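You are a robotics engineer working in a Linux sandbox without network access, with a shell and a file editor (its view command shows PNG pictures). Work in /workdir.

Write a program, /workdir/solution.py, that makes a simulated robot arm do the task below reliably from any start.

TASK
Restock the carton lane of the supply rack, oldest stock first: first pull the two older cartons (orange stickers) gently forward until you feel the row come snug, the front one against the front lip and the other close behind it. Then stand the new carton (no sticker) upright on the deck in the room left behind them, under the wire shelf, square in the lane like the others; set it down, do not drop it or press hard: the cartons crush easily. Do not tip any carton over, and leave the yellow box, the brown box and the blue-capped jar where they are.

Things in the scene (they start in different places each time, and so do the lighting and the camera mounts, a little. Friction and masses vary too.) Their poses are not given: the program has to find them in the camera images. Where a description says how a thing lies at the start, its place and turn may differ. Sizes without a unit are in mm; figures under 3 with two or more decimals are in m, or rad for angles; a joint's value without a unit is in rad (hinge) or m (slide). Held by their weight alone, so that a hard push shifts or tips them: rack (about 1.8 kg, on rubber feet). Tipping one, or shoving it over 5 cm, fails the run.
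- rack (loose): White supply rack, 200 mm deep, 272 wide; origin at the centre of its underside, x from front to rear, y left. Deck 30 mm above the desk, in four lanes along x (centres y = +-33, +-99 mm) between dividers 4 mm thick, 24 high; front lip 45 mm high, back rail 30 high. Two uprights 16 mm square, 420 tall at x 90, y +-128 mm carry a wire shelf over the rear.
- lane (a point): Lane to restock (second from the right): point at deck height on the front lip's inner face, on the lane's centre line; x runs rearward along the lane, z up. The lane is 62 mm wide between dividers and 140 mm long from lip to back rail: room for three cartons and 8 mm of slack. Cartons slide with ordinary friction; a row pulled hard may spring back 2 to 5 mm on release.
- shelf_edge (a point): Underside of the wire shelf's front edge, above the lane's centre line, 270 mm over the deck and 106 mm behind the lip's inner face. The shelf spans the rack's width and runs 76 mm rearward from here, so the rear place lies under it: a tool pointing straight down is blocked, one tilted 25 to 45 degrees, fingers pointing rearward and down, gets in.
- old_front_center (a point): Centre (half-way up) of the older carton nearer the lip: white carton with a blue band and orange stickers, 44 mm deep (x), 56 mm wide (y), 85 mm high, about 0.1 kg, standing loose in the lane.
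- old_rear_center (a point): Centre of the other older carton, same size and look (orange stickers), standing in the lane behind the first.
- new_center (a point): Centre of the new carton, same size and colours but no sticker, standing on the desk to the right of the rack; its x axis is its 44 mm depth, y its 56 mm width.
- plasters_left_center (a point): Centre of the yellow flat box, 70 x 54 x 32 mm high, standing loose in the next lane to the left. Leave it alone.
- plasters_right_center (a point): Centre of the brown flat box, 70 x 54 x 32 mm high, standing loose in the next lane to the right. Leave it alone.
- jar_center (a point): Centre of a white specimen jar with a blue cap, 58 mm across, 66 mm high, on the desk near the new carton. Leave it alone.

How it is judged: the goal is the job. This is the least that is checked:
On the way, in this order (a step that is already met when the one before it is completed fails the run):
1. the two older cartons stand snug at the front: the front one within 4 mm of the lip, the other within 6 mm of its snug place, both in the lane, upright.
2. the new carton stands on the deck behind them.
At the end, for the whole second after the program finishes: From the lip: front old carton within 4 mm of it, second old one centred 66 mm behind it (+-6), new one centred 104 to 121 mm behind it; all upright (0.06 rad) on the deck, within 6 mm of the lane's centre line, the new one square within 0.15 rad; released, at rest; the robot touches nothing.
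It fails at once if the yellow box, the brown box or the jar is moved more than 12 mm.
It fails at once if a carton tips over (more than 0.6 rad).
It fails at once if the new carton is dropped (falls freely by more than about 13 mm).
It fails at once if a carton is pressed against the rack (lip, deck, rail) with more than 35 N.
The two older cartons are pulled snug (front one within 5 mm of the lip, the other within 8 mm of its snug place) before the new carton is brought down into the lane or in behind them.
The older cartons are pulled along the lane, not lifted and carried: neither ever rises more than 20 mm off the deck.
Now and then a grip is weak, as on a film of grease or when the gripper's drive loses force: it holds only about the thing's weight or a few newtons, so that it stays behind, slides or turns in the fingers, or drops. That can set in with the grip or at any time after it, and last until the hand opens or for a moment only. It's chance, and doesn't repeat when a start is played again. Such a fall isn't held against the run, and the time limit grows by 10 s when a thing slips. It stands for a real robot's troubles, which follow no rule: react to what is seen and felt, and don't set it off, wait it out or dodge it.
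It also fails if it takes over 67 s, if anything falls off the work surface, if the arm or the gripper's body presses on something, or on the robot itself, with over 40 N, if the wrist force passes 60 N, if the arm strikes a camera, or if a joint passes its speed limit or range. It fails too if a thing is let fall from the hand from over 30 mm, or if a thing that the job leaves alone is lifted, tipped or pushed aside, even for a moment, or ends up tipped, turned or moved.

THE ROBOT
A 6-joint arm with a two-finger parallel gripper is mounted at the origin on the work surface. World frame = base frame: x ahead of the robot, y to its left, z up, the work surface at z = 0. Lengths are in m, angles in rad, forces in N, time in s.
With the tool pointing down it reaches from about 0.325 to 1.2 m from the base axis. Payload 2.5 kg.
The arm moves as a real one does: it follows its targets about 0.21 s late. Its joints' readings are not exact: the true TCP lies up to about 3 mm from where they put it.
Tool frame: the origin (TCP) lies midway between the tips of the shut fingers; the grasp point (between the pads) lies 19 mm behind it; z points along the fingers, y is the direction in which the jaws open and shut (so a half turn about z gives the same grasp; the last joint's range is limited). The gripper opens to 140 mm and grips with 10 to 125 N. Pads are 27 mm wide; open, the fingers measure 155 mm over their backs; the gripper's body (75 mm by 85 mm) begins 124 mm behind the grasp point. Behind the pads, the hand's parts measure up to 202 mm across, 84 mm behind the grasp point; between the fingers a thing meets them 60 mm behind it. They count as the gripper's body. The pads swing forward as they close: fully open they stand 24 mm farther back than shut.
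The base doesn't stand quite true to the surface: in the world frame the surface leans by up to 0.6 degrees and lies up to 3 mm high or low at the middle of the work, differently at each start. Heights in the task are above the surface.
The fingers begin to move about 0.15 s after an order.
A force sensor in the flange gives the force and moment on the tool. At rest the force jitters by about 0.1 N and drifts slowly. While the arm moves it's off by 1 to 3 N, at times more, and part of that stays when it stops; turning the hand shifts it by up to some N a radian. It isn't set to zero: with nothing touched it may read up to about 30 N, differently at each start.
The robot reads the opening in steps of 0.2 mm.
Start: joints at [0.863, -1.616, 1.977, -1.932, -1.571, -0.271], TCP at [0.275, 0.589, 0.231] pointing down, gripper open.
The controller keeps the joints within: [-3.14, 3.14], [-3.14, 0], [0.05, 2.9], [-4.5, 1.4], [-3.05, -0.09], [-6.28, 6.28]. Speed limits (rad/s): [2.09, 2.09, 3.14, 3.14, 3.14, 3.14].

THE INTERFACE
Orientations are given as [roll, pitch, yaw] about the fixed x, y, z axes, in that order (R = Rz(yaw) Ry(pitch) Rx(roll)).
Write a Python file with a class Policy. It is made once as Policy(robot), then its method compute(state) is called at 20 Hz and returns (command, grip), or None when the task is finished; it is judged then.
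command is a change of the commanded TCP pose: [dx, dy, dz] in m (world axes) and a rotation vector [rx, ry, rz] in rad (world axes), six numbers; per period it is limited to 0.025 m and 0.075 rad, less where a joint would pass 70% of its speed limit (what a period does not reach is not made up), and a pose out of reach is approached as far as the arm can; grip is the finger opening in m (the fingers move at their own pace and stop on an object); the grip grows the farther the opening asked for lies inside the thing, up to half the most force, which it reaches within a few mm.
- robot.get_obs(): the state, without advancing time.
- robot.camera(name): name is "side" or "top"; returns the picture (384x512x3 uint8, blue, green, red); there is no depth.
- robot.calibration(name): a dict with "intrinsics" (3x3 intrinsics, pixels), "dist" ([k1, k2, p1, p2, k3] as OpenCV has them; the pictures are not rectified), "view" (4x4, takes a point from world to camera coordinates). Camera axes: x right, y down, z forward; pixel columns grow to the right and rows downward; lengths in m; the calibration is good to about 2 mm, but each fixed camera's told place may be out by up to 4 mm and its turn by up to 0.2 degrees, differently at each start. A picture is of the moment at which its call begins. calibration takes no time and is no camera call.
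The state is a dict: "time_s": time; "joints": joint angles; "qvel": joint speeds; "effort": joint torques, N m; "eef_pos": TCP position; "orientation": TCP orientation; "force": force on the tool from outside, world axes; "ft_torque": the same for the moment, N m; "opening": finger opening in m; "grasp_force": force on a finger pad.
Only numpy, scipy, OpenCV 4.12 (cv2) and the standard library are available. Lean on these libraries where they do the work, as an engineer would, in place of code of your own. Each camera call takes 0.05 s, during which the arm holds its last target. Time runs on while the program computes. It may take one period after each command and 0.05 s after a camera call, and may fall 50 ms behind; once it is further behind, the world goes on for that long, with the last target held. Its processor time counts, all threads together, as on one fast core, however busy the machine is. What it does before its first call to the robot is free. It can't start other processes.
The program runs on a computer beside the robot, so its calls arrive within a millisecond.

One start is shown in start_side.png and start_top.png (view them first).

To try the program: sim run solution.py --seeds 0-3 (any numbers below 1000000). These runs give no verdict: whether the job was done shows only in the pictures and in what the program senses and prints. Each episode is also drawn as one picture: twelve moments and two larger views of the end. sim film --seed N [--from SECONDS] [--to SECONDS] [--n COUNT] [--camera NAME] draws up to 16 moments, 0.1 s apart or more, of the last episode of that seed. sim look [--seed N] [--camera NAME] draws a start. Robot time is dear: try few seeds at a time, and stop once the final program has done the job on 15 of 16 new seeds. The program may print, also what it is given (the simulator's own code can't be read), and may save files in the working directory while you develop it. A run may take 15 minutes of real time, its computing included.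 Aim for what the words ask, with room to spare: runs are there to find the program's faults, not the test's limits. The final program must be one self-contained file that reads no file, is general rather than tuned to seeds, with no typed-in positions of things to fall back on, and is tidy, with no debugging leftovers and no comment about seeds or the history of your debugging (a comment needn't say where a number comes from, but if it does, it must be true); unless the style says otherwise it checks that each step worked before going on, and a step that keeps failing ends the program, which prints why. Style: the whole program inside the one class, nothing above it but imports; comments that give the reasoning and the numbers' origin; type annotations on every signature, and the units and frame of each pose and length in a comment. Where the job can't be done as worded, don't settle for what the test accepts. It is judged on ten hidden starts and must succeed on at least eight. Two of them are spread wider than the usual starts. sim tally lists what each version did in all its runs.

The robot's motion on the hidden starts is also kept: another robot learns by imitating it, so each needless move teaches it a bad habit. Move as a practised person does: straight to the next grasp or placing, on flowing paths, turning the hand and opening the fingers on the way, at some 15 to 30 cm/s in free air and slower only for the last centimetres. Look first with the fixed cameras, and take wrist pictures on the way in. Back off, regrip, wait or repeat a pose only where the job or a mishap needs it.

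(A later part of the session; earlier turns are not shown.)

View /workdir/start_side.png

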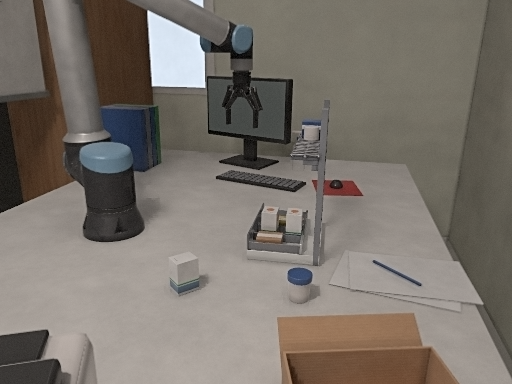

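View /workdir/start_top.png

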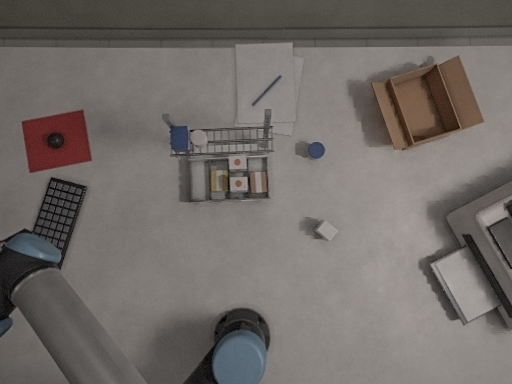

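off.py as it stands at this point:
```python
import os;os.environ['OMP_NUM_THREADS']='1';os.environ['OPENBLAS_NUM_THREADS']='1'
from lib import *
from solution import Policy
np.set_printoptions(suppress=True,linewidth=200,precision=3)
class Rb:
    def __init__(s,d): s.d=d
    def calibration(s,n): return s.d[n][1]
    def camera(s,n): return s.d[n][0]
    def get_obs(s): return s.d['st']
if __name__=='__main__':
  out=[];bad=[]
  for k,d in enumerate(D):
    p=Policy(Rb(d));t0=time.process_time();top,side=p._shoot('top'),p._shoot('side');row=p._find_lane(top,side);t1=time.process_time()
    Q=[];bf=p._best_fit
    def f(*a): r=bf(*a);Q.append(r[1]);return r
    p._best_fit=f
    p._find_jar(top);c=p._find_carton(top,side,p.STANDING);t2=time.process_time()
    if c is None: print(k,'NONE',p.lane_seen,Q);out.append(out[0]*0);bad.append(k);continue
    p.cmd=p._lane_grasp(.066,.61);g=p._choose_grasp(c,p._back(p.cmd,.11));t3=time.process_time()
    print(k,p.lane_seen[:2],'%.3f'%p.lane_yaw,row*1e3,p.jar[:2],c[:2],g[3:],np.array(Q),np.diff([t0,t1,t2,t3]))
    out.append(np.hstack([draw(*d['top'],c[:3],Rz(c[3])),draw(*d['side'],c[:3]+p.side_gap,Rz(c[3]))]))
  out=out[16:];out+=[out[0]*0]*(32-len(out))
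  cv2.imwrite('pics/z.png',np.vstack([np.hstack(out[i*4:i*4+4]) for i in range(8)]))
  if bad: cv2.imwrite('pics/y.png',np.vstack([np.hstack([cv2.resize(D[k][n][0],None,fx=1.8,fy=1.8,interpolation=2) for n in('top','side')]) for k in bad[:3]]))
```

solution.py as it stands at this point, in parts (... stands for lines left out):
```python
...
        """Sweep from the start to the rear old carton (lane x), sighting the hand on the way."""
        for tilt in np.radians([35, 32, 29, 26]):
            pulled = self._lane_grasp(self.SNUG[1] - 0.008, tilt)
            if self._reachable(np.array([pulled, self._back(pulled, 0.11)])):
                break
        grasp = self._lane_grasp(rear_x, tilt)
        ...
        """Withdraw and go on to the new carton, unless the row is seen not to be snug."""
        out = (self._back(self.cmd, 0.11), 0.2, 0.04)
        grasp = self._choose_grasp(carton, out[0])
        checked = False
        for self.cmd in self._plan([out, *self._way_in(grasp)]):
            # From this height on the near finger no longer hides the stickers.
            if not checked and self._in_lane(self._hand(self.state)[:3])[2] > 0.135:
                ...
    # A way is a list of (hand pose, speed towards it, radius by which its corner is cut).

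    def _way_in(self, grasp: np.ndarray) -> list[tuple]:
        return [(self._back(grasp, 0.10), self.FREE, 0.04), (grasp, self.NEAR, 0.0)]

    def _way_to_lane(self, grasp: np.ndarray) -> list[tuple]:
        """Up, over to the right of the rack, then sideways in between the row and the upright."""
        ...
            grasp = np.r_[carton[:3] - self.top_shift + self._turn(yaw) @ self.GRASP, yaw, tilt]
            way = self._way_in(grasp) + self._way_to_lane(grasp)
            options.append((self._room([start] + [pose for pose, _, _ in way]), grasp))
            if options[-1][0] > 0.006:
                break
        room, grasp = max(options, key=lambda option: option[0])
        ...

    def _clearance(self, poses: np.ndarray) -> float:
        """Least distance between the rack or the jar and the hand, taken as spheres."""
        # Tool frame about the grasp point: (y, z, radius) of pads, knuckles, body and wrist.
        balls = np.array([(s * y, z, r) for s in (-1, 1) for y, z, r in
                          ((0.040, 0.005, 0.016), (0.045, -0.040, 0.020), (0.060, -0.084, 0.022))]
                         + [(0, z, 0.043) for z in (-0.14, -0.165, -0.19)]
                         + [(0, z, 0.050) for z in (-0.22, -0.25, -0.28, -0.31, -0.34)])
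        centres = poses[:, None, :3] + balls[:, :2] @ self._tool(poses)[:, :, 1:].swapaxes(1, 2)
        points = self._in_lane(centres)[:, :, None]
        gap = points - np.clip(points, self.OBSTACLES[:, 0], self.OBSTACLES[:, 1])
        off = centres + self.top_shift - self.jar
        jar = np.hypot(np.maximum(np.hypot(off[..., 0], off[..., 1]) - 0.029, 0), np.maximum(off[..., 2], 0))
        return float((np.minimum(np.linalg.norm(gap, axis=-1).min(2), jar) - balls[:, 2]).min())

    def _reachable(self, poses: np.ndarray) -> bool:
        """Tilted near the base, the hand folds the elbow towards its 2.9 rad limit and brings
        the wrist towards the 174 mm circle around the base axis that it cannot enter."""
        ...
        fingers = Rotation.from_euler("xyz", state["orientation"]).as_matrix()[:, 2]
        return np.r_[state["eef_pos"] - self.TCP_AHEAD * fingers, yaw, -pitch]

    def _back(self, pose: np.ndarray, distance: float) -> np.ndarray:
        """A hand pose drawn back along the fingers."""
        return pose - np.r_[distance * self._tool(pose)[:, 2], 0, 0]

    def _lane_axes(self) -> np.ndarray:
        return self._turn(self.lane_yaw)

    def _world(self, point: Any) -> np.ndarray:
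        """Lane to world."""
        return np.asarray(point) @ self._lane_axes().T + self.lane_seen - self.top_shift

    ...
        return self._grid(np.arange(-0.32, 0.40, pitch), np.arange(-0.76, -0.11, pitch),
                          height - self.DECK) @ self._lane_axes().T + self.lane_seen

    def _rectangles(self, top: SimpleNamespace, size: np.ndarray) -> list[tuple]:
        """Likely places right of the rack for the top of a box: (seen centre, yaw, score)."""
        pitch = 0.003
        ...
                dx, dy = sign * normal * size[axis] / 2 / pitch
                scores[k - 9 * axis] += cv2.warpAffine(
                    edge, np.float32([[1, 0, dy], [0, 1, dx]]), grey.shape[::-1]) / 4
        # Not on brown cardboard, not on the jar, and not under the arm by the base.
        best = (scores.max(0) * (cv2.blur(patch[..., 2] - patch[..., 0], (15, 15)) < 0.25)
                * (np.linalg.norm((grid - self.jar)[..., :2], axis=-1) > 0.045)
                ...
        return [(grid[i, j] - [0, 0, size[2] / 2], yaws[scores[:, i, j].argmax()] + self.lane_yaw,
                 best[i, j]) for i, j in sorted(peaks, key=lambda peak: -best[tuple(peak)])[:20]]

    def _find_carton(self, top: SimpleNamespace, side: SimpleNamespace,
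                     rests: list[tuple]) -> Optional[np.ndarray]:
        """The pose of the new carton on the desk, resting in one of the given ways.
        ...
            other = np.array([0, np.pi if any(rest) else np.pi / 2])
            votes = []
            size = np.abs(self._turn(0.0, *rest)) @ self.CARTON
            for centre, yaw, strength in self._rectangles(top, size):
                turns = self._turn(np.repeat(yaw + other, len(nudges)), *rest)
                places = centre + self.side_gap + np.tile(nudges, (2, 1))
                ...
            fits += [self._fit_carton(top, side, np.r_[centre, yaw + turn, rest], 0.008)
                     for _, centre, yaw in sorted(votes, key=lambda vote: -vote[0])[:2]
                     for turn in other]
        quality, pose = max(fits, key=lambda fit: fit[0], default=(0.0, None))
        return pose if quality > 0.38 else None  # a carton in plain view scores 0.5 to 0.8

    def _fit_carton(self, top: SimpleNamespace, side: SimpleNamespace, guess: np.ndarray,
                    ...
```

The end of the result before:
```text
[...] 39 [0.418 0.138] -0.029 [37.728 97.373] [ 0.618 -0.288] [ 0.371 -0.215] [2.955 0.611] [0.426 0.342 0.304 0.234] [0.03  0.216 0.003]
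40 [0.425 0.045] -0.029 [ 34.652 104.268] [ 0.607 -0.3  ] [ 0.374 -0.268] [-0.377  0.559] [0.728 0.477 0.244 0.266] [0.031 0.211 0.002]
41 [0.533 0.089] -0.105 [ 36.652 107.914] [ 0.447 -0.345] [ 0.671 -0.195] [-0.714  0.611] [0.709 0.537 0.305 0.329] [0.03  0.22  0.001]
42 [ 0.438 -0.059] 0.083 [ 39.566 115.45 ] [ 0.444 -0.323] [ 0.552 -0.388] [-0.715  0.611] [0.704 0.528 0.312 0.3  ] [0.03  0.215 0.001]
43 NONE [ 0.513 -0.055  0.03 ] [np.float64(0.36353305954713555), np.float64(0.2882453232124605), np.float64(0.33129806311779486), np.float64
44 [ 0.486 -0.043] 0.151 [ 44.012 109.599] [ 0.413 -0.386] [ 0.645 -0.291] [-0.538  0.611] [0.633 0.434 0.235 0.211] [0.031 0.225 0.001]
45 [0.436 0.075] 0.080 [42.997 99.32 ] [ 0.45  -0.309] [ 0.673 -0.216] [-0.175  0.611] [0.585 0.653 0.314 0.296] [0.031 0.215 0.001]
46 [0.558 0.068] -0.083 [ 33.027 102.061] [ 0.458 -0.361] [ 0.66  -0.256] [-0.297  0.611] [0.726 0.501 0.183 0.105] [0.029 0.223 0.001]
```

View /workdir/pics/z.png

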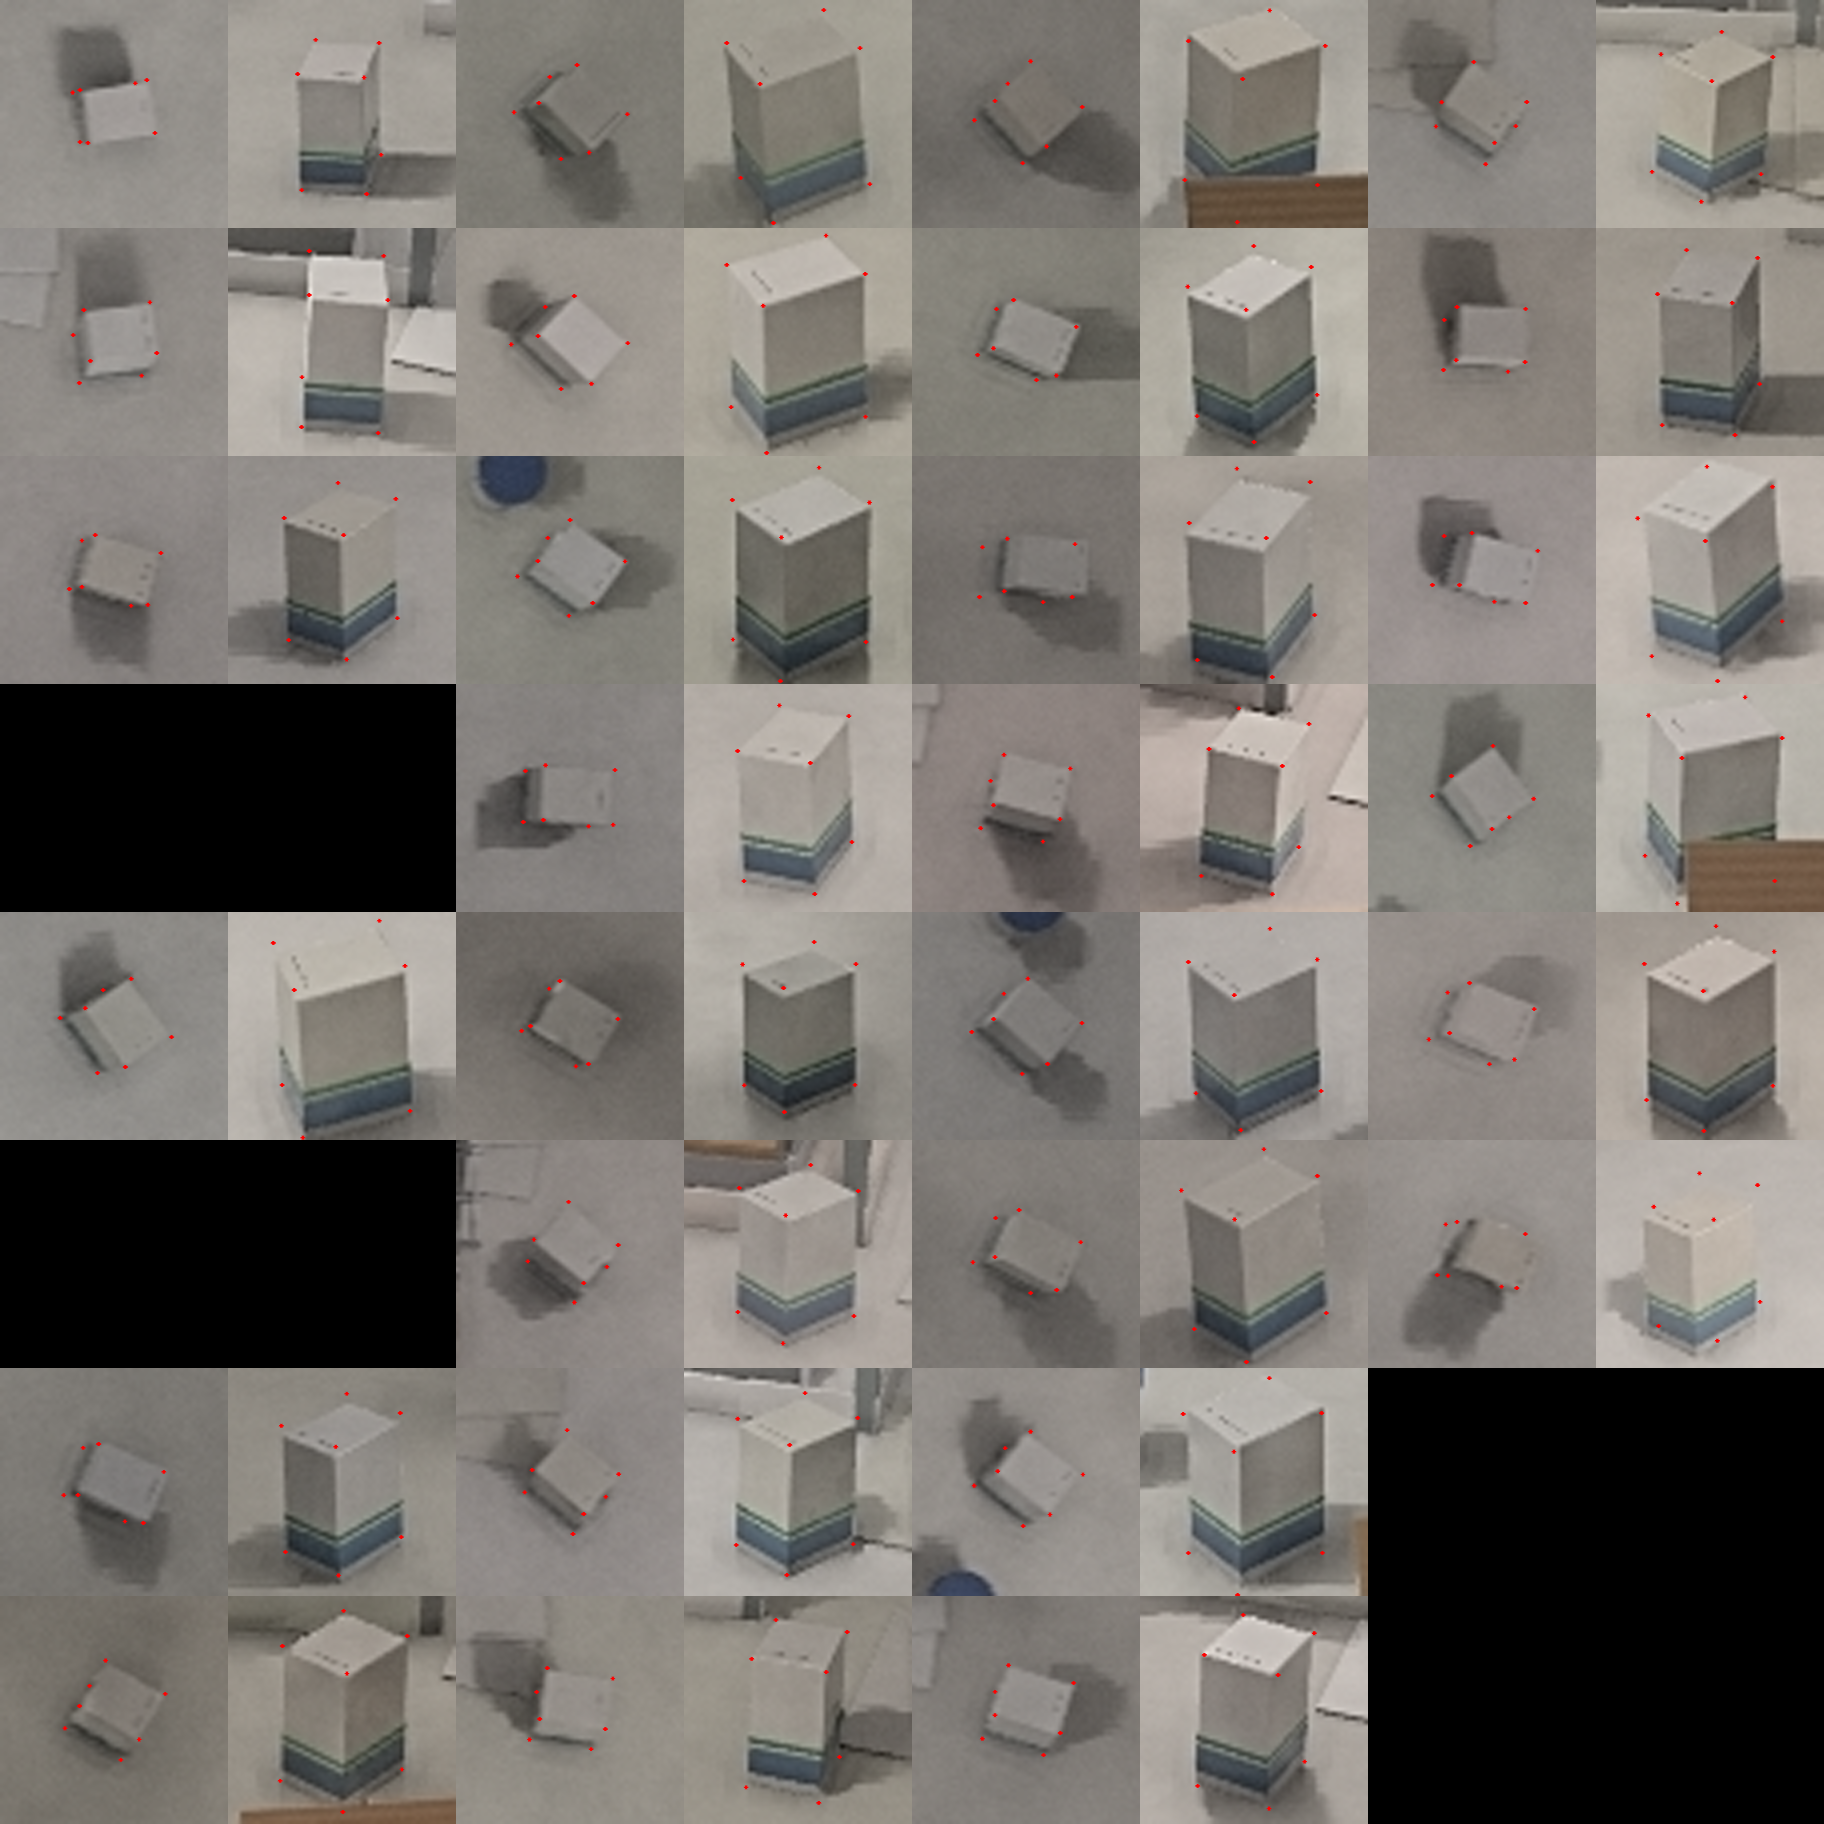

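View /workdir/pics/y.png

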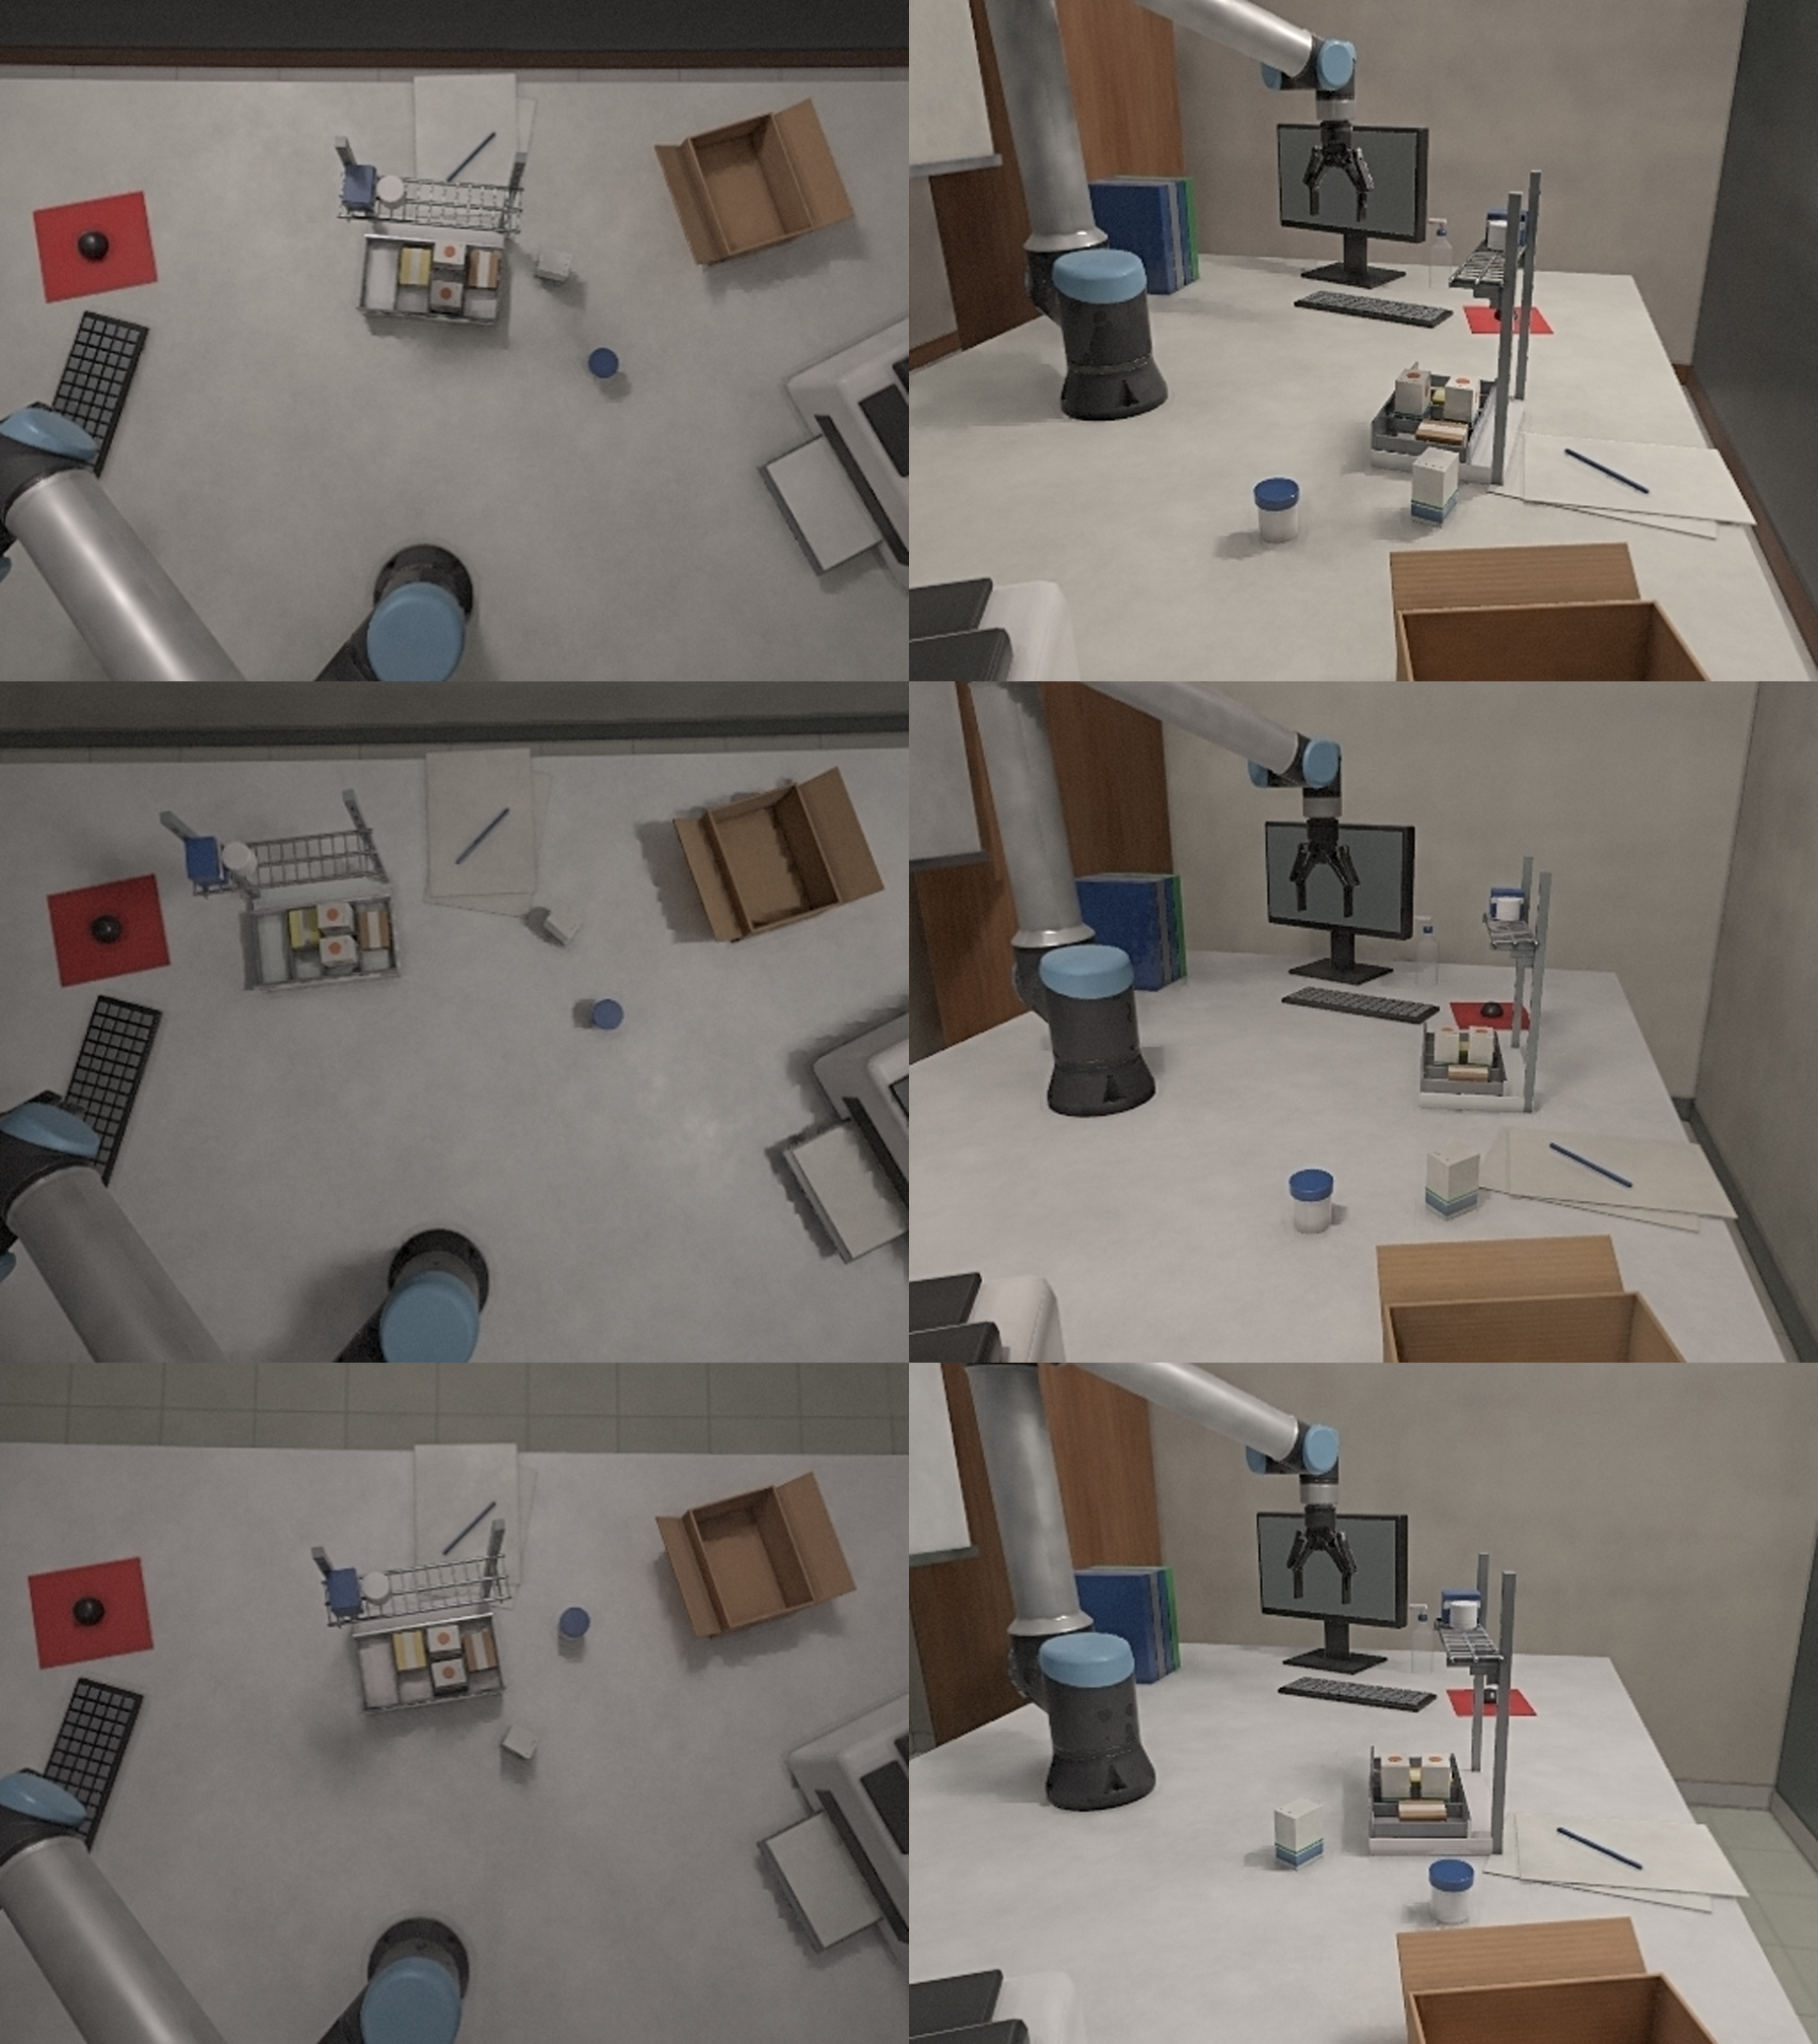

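```bash
cd /workdir; cat > e6.py <<'E'
exec(open('ed.py').read())
rep("def _rectangles(self, top: SimpleNamespace, size: np.ndarray) -> list[tuple]:","def _rectangles(self, top: SimpleNamespace, side: SimpleNamespace,\n                    size: np.ndarray) -> list[tuple]:")
rep("self._rectangles(top, size)","self._rectangles(top, side, size)")
cut("        # Not on brown cardboard","    def _find_carton",'''        # A place ranks higher if the side camera sees blue about it, at the band's height.
        low = self._rectify(side, self._desk_grid(0.016, pitch) + self.side_gap)
        blue = cv2.GaussianBlur(low[..., 0] - low[..., 2], (0, 0), 2)
        band = cv2.dilate(np.clip(blue - np.median(blue), 0, 0.12), np.ones((11, 25), np.uint8))
        # Not on brown cardboard, not on the jar, and not under the arm by the base.
        best = (scores.max(0) * (cv2.blur(patch[..., 2] - patch[..., 0], (15, 15)) < 0.25)
                * (np.linalg.norm((grid - self.jar)[..., :2], axis=-1) > 0.045)
                * (np.linalg.norm(grid[..., :2], axis=-1) > 0.33))
        peaks = np.argwhere((best == cv2.dilate(best, np.ones((3, 3), np.uint8))) & (best > 0))
        peaks = peaks[np.argsort(-(best + band)[tuple(peaks.T)])[:40]]
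        return [(grid[i, j] - [0, 0, size[2] / 2], yaws[scores[:, i, j].argmax()] + self.lane_yaw,
                 best[i, j]) for i, j in peaks]

''')
rep("""        quality, pose = max(fits, key=lambda fit: fit[0], default=(0.0, None))
""","""        if not fits:
            return None
        # The best fit may have ended at the edge of its search: centre one more on it.
        fits.append(self._fit_carton(top, side, max(fits, key=lambda fit: fit[0])[1], 0.008))
        quality, pose = max(fits, key=lambda fit: fit[0])
""")
rep("""        return [(self._back(grasp, 0.10), self.FREE, 0.04), (grasp, self.NEAR, 0.0)]
""","""        return [(self._back(grasp, 0.10), self.FREE, 0.04), (grasp, self.NEAR, 0.0)]
""")
cut("    def _back(","    def _lane_axes",'''    def _back(self, pose: np.ndarray, distance: float) -> np.ndarray:
        """A hand pose drawn back along the fingers; more steeply up where the base is near."""
        for share in (1.0, 0.7, 0.4, 0.1):
            back = pose - np.r_[distance * self._tool(pose)[:, 2] * [share, share, 1], 0, 0]
            if self._reachable(back[None], 0.015):
                break
        return back

''')
rep("def _reachable(self, poses: np.ndarray) -> bool:","def _reachable(self, poses: np.ndarray, spare: float = 0.0) -> bool:")
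rep("> 0.21)))","> 0.205 + spare)))")
rep("""            if self._reachable(np.array([pulled, self._back(pulled, 0.11)])):""","""            if self._room([pulled, self._back(pulled, 0.11)]) > 0.0:""")
cut("        # Tool frame about the grasp point","        points = self._in_lane(centres)",'''        # Tool frame about the grasp point: (x, y, z, radius) of the open fingertips' corners,
        # the fingers, the knuckles, the gripper's body and the wrist.
        balls = np.array([(x, s * y, z, r) for s in (-1, 1) for x, y, z, r in
                          ((-0.009, 0.044, 0.008, 0.007), (0.009, 0.044, 0.008, 0.007),
                           (0, 0.045, -0.040, 0.018), (0, 0.060, -0.084, 0.022))]
                         + [(0, 0, z, 0.043) for z in (-0.14, -0.165, -0.19)]
                         + [(0, 0, z, 0.050) for z in (-0.22, -0.25, -0.28, -0.31, -0.34)])
        centres = poses[:, None, :3] + balls[:, :3] @ self._tool(poses).swapaxes(1, 2)
''')
rep("- balls[:, 2]).min())","- balls[:, 3]).min())")
rep("if options[-1][0] > 0.006:","if options[-1][0] > 0.004:")
rep("""        checked = False
""","""        # With the jar close by, a finger goes midway between it and the carton.
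        between = np.linalg.norm((carton[:3] - self.jar)[:2]) - 0.029 - self.CARTON[1] / 2 - 0.0075
        self.grip = np.clip(self.CARTON[1] + between, 0.072, self.OPEN)
        checked = False
""")
save()
E
python3 e6.py; python3 off.py | cut -c1-150
```

View /workdir/pics/z.png

```text
0 [0.483 0.002] -0.147 [ 42.57  105.362] [ 0.608 -0.331] [ 0.45  -0.386] [-0.314  0.611] [0.697 0.555 0.534 0.661 0.697] [0.038 0.303 0.002]
1 [0.482 0.025] -0.118 [ 40.086 100.377] [ 0.641 -0.268] [ 0.474 -0.217] [-0.098  0.611] [0.681 0.472 0.485 0.595 0.68 ] [0.033 0.298 0.002]
2 [0.5  0.21] 0.185 [ 34.09  104.609] [ 0.636 -0.257] [ 0.469 -0.327] [-0.308  0.611] [0.508 0.614 0.6   0.532 0.614] [0.033 0.295 0.002]
3 [0.49  0.073] 0.054 [ 33.022 111.664] [ 0.454 -0.298] [ 0.652 -0.195] [-0.199  0.611] [0.812 0.539 0.533 0.804 0.813] [0.032 0.301 0.002]
4 [0.491 0.006] -0.122 [ 38.839 111.825] [ 0.481 -0.303] [ 0.577 -0.396] [-1.004  0.611] [0.512 0.404 0.452 0.506 0.512] [0.033 0.305 0.002]
5 [0.416 0.065] -0.052 [30.851 94.176] [ 0.307 -0.422] [ 0.574 -0.364] [-0.771  0.611] [0.677 0.516 0.503 0.677 0.677] [0.032 0.303 0.002]
6 [0.518 0.047] -0.071 [ 34.267 111.162] [ 0.621 -0.302] [ 0.385 -0.252] [-0.648  0.559] [0.702 0.521 0.687 0.463 0.703] [0.032 0.287 0.002]
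7 [0.454 0.051] -0.013 [ 47.41  110.275] [ 0.606 -0.283] [ 0.407 -0.251] [-0.406  0.611] [0.721 0.586 0.587 0.721 0.721] [0.032 0.286 0.001]
8 [0.511 0.2  ] 0.126 [43.804 95.426] [ 0.614 -0.359] [ 0.384 -0.373] [-0.792  0.611] [0.627 0.513 0.446 0.623 0.627] [0.032 0.294 0.002]
9 [ 0.433 -0.08 ] 0.120 [40.792 93.23 ] [ 0.416 -0.243] [ 0.601 -0.247] [0.138 0.611] [0.699 0.546 0.503 0.667 0.698] [0.032 0.328 0.002]
10 [ 0.443 -0.052] -0.100 [ 38.086 102.304] [ 0.413 -0.278] [ 0.551 -0.35 ] [-0.059  0.611] [0.538 0.421 0.496 0.428 0.538] [0.032 0.307 0.002]
11 [0.417 0.173] -0.139 [ 33.504 116.005] [ 0.438 -0.375] [ 0.564 -0.423] [-0.81   0.611] [0.564 0.409 0.476 0.544 0.564] [0.034 0.32  0.002]
12 [0.552 0.04 ] -0.085 [ 35.189 113.471] [ 0.435 -0.247] [ 0.694 -0.183] [0.114 0.611] [0.79  0.566 0.582 0.787 0.79 ] [0.032 0.297 0.001]
13 [0.508 0.008] -0.057 [ 31.408 114.45 ] [ 0.636 -0.272] [ 0.401 -0.373] [-0.299  0.611] [0.614 0.463 0.506 0.59  0.614] [0.033 0.308 0.002]
14 [0.456 0.095] 0.154 [ 41.441 105.271] [ 0.591 -0.386] [ 0.376 -0.347] [-0.464  0.611] [0.678 0.478 0.481 0.673 0.678] [0.033 0.289 0.001]
15 [0.442 0.039] -0.134 [ 38.831 102.915] [ 0.616 -0.291] [ 0.372 -0.375] [-0.432  0.611] [0.669 0.518 0.608 0.481 0.67 ] [0.032 0.298 0.001]
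16 [0.387 0.169] -0.002 [ 31.12  104.796] [ 0.626 -0.34 ] [ 0.398 -0.176] [3.286 0.611] [0.713 0.555 0.526 0.703 0.714] [0.031 0.273 0.004]
17 [0.462 0.108] 0.137 [30.76  98.656] [ 0.64  -0.364] [ 0.454 -0.405] [-0.819  0.611] [0.606 0.451 0.492 0.41  0.607] [0.031 0.273 0.001]
18 [0.549 0.115] 0.100 [ 41.083 114.37 ] [ 0.435 -0.31 ] [ 0.623 -0.341] [-0.829  0.611] [0.509 0.39  0.469 0.417 0.509] [0.031 0.275 0.001]
19 [0.545 0.091] 0.168 [ 43.498 115.561] [ 0.449 -0.298] [ 0.689 -0.177] [-0.609  0.611] [0.459 0.62  0.624 0.459 0.625] [0.029 0.282 0.001]
20 [ 0.525 -0.012] 0.061 [35.986 92.627] [ 0.498 -0.362] [ 0.674 -0.235] [0.109 0.611] [0.592 0.763 0.502 0.658 0.762] [0.033 0.274 0.001]
21 [0.469 0.032] 0.060 [ 35.633 116.53 ] [ 0.603 -0.317] [ 0.446 -0.42 ] [-0.734  0.611] [0.7   0.479 0.496 0.406 0.7  ] [0.029 0.288 0.001]
22 [0.453 0.054] -0.006 [ 42.764 110.353] [ 0.642 -0.319] [ 0.445 -0.314] [-0.396  0.611] [0.725 0.555 0.536 0.73  0.734] [0.03  0.28  0.001]
23 [0.5   0.055] -0.096 [ 32.436 108.484] [ 0.638 -0.308] [ 0.493 -0.264] [0.001 0.611] [0.707 0.595 0.692 0.595 0.738] [0.03  0.268 0.001]
24 [0.55  0.171] 0.197 [ 34.707 107.62 ] [ 0.701 -0.341] [ 0.393 -0.245] [-0.278  0.611] [0.744 0.544 0.707 0.494 0.744] [0.03  0.279 0.002]
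25 [0.597 0.09 ] 0.009 [ 46.03  101.223] [ 0.609 -0.342] [ 0.528 -0.389] [-0.704  0.611] [0.713 0.525 0.496 0.544 0.713] [0.031 0.286 0.001]
26 [ 0.443 -0.014] -0.078 [ 43.192 114.108] [ 0.638 -0.298] [ 0.425 -0.416] [-0.141  0.611] [0.674 0.472 0.647 0.458 0.674] [0.03  0.288 0.001]
27 [0.407 0.106] -0.032 [ 41.009 107.269] [ 0.653 -0.342] [ 0.369 -0.408] [-0.246  0.559] [0.474 0.646 0.652 0.461 0.652] [0.029 0.291 0.002]
28 [ 0.535 -0.037] -0.084 [ 33.736 112.841] [ 0.445 -0.339] [ 0.635 -0.244] [-0.223  0.611] [0.643 0.529 0.457 0.592 0.643] [0.031 0.303 0.001]
29 [0.449 0.042] 0.026 [35.043 96.044] [ 0.611 -0.326] [ 0.387 -0.322] [-0.067  0.611] [0.65  0.479 0.466 0.576 0.658] [0.029 0.296 0.001]
30 [0.481 0.067] -0.143 [ 33.095 102.433] [ 0.404 -0.293] [ 0.656 -0.259] [-0.203  0.611] [0.66  0.518 0.467 0.661 0.66 ] [0.031 0.29  0.001]
31 [0.443 0.067] 0.108 [38.964 97.442] [ 0.444 -0.275] [ 0.606 -0.361] [-0.94   0.611] [0.483 0.342 0.444 0.351 0.483] [0.03  0.284 0.002]
32 [0.524 0.128] -0.100 [ 42.298 106.248] [ 0.628 -0.317] [ 0.477 -0.419] [-1.002  0.611] [0.719 0.577 0.513 0.527 0.719] [0.03  0.299 0.001]
33 [0.58  0.122] -0.081 [ 38.753 103.748] [ 0.735 -0.292] [ 0.408 -0.206] [-0.613  0.559] [0.766 0.603 0.236 0.202 0.766] [0.03  0.291 0.002]
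34 [0.518 0.162] 0.023 [ 36.461 106.972] [ 0.618 -0.36 ] [ 0.51  -0.358] [-0.699  0.611] [0.683 0.503 0.47  0.68  0.68 ] [0.031 0.292 0.002]
35 [0.545 0.154] 0.182 [ 37.93  100.122] [ 0.683 -0.443] [ 0.454 -0.343] [-0.422  0.611] [0.64  0.484 0.51  0.64  0.636] [0.031 0.275 0.001]
36 [0.563 0.173] 0.104 [ 65.099 127.64 ] [ 0.505 -0.315] [ 0.662 -0.256] [-0.75   0.611] [0.347 0.331 0.31  0.377 0.402] [0.031 0.28  0.001]
37 [0.485 0.002] -0.046 [ 41.269 116.263] [ 0.49  -0.327] [ 0.641 -0.207] [2.38  0.611] [0.561 0.465 0.375 0.556 0.564] [0.03  0.283 0.006]
38 [ 0.545 -0.047] 0.049 [38.837 97.47 ] [ 0.63  -0.308] [ 0.419 -0.384] [-0.511  0.611] [0.667 0.516 0.332 0.418 0.659] [0.03  0.284 0.001]
39 [0.418 0.138] -0.029 [37.728 97.373] [ 0.618 -0.288] [ 0.371 -0.226] [-0.462  0.506] [0.556 0.448 0.451 0.398 0.578] [0.031 0.277 0.003]
40 [0.425 0.045] -0.029 [ 34.652 104.268] [ 0.607 -0.3  ] [ 0.376 -0.272] [-0.392  0.611] [0.728 0.477 0.726 0.521 0.733] [0.03  0.267 0.001]
41 [0.533 0.089] -0.105 [ 36.652 107.914] [ 0.447 -0.345] [ 0.671 -0.195] [-0.714  0.611] [0.709 0.537 0.502 0.611 0.709] [0.03  0.293 0.001]
42 [ 0.438 -0.059] 0.083 [ 39.566 115.45 ] [ 0.444 -0.323] [ 0.552 -0.388] [-0.715  0.611] [0.704 0.528 0.53  0.679 0.704] [0.029 0.28  0.002]
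43 [ 0.513 -0.055] 0.164 [ 36.668 101.136] [ 0.657 -0.291] [ 0.428 -0.187] [-0.501  0.611] [0.509 0.503 0.546 0.574 0.664] [0.03  0.265 0.001]
44 [ 0.486 -0.043] 0.151 [ 44.012 109.599] [ 0.413 -0.386] [ 0.645 -0.291] [-0.54   0.611] [0.495 0.633 0.633 0.434 0.633] [0.03  0.286 0.001]
45 [0.436 0.075] 0.080 [42.997 99.32 ] [ 0.45  -0.309] [ 0.673 -0.217] [-0.17   0.611] [0.585 0.653 0.466 0.506 0.654] [0.029 0.291 0.001]
46 [0.558 0.068] -0.083 [ 33.027 102.061] [ 0.458 -0.361] [ 0.66  -0.256] [-0.297  0.611] [0.726 0.501 0.464 0.702 0.726] [0.031 0.292 0.001]
```

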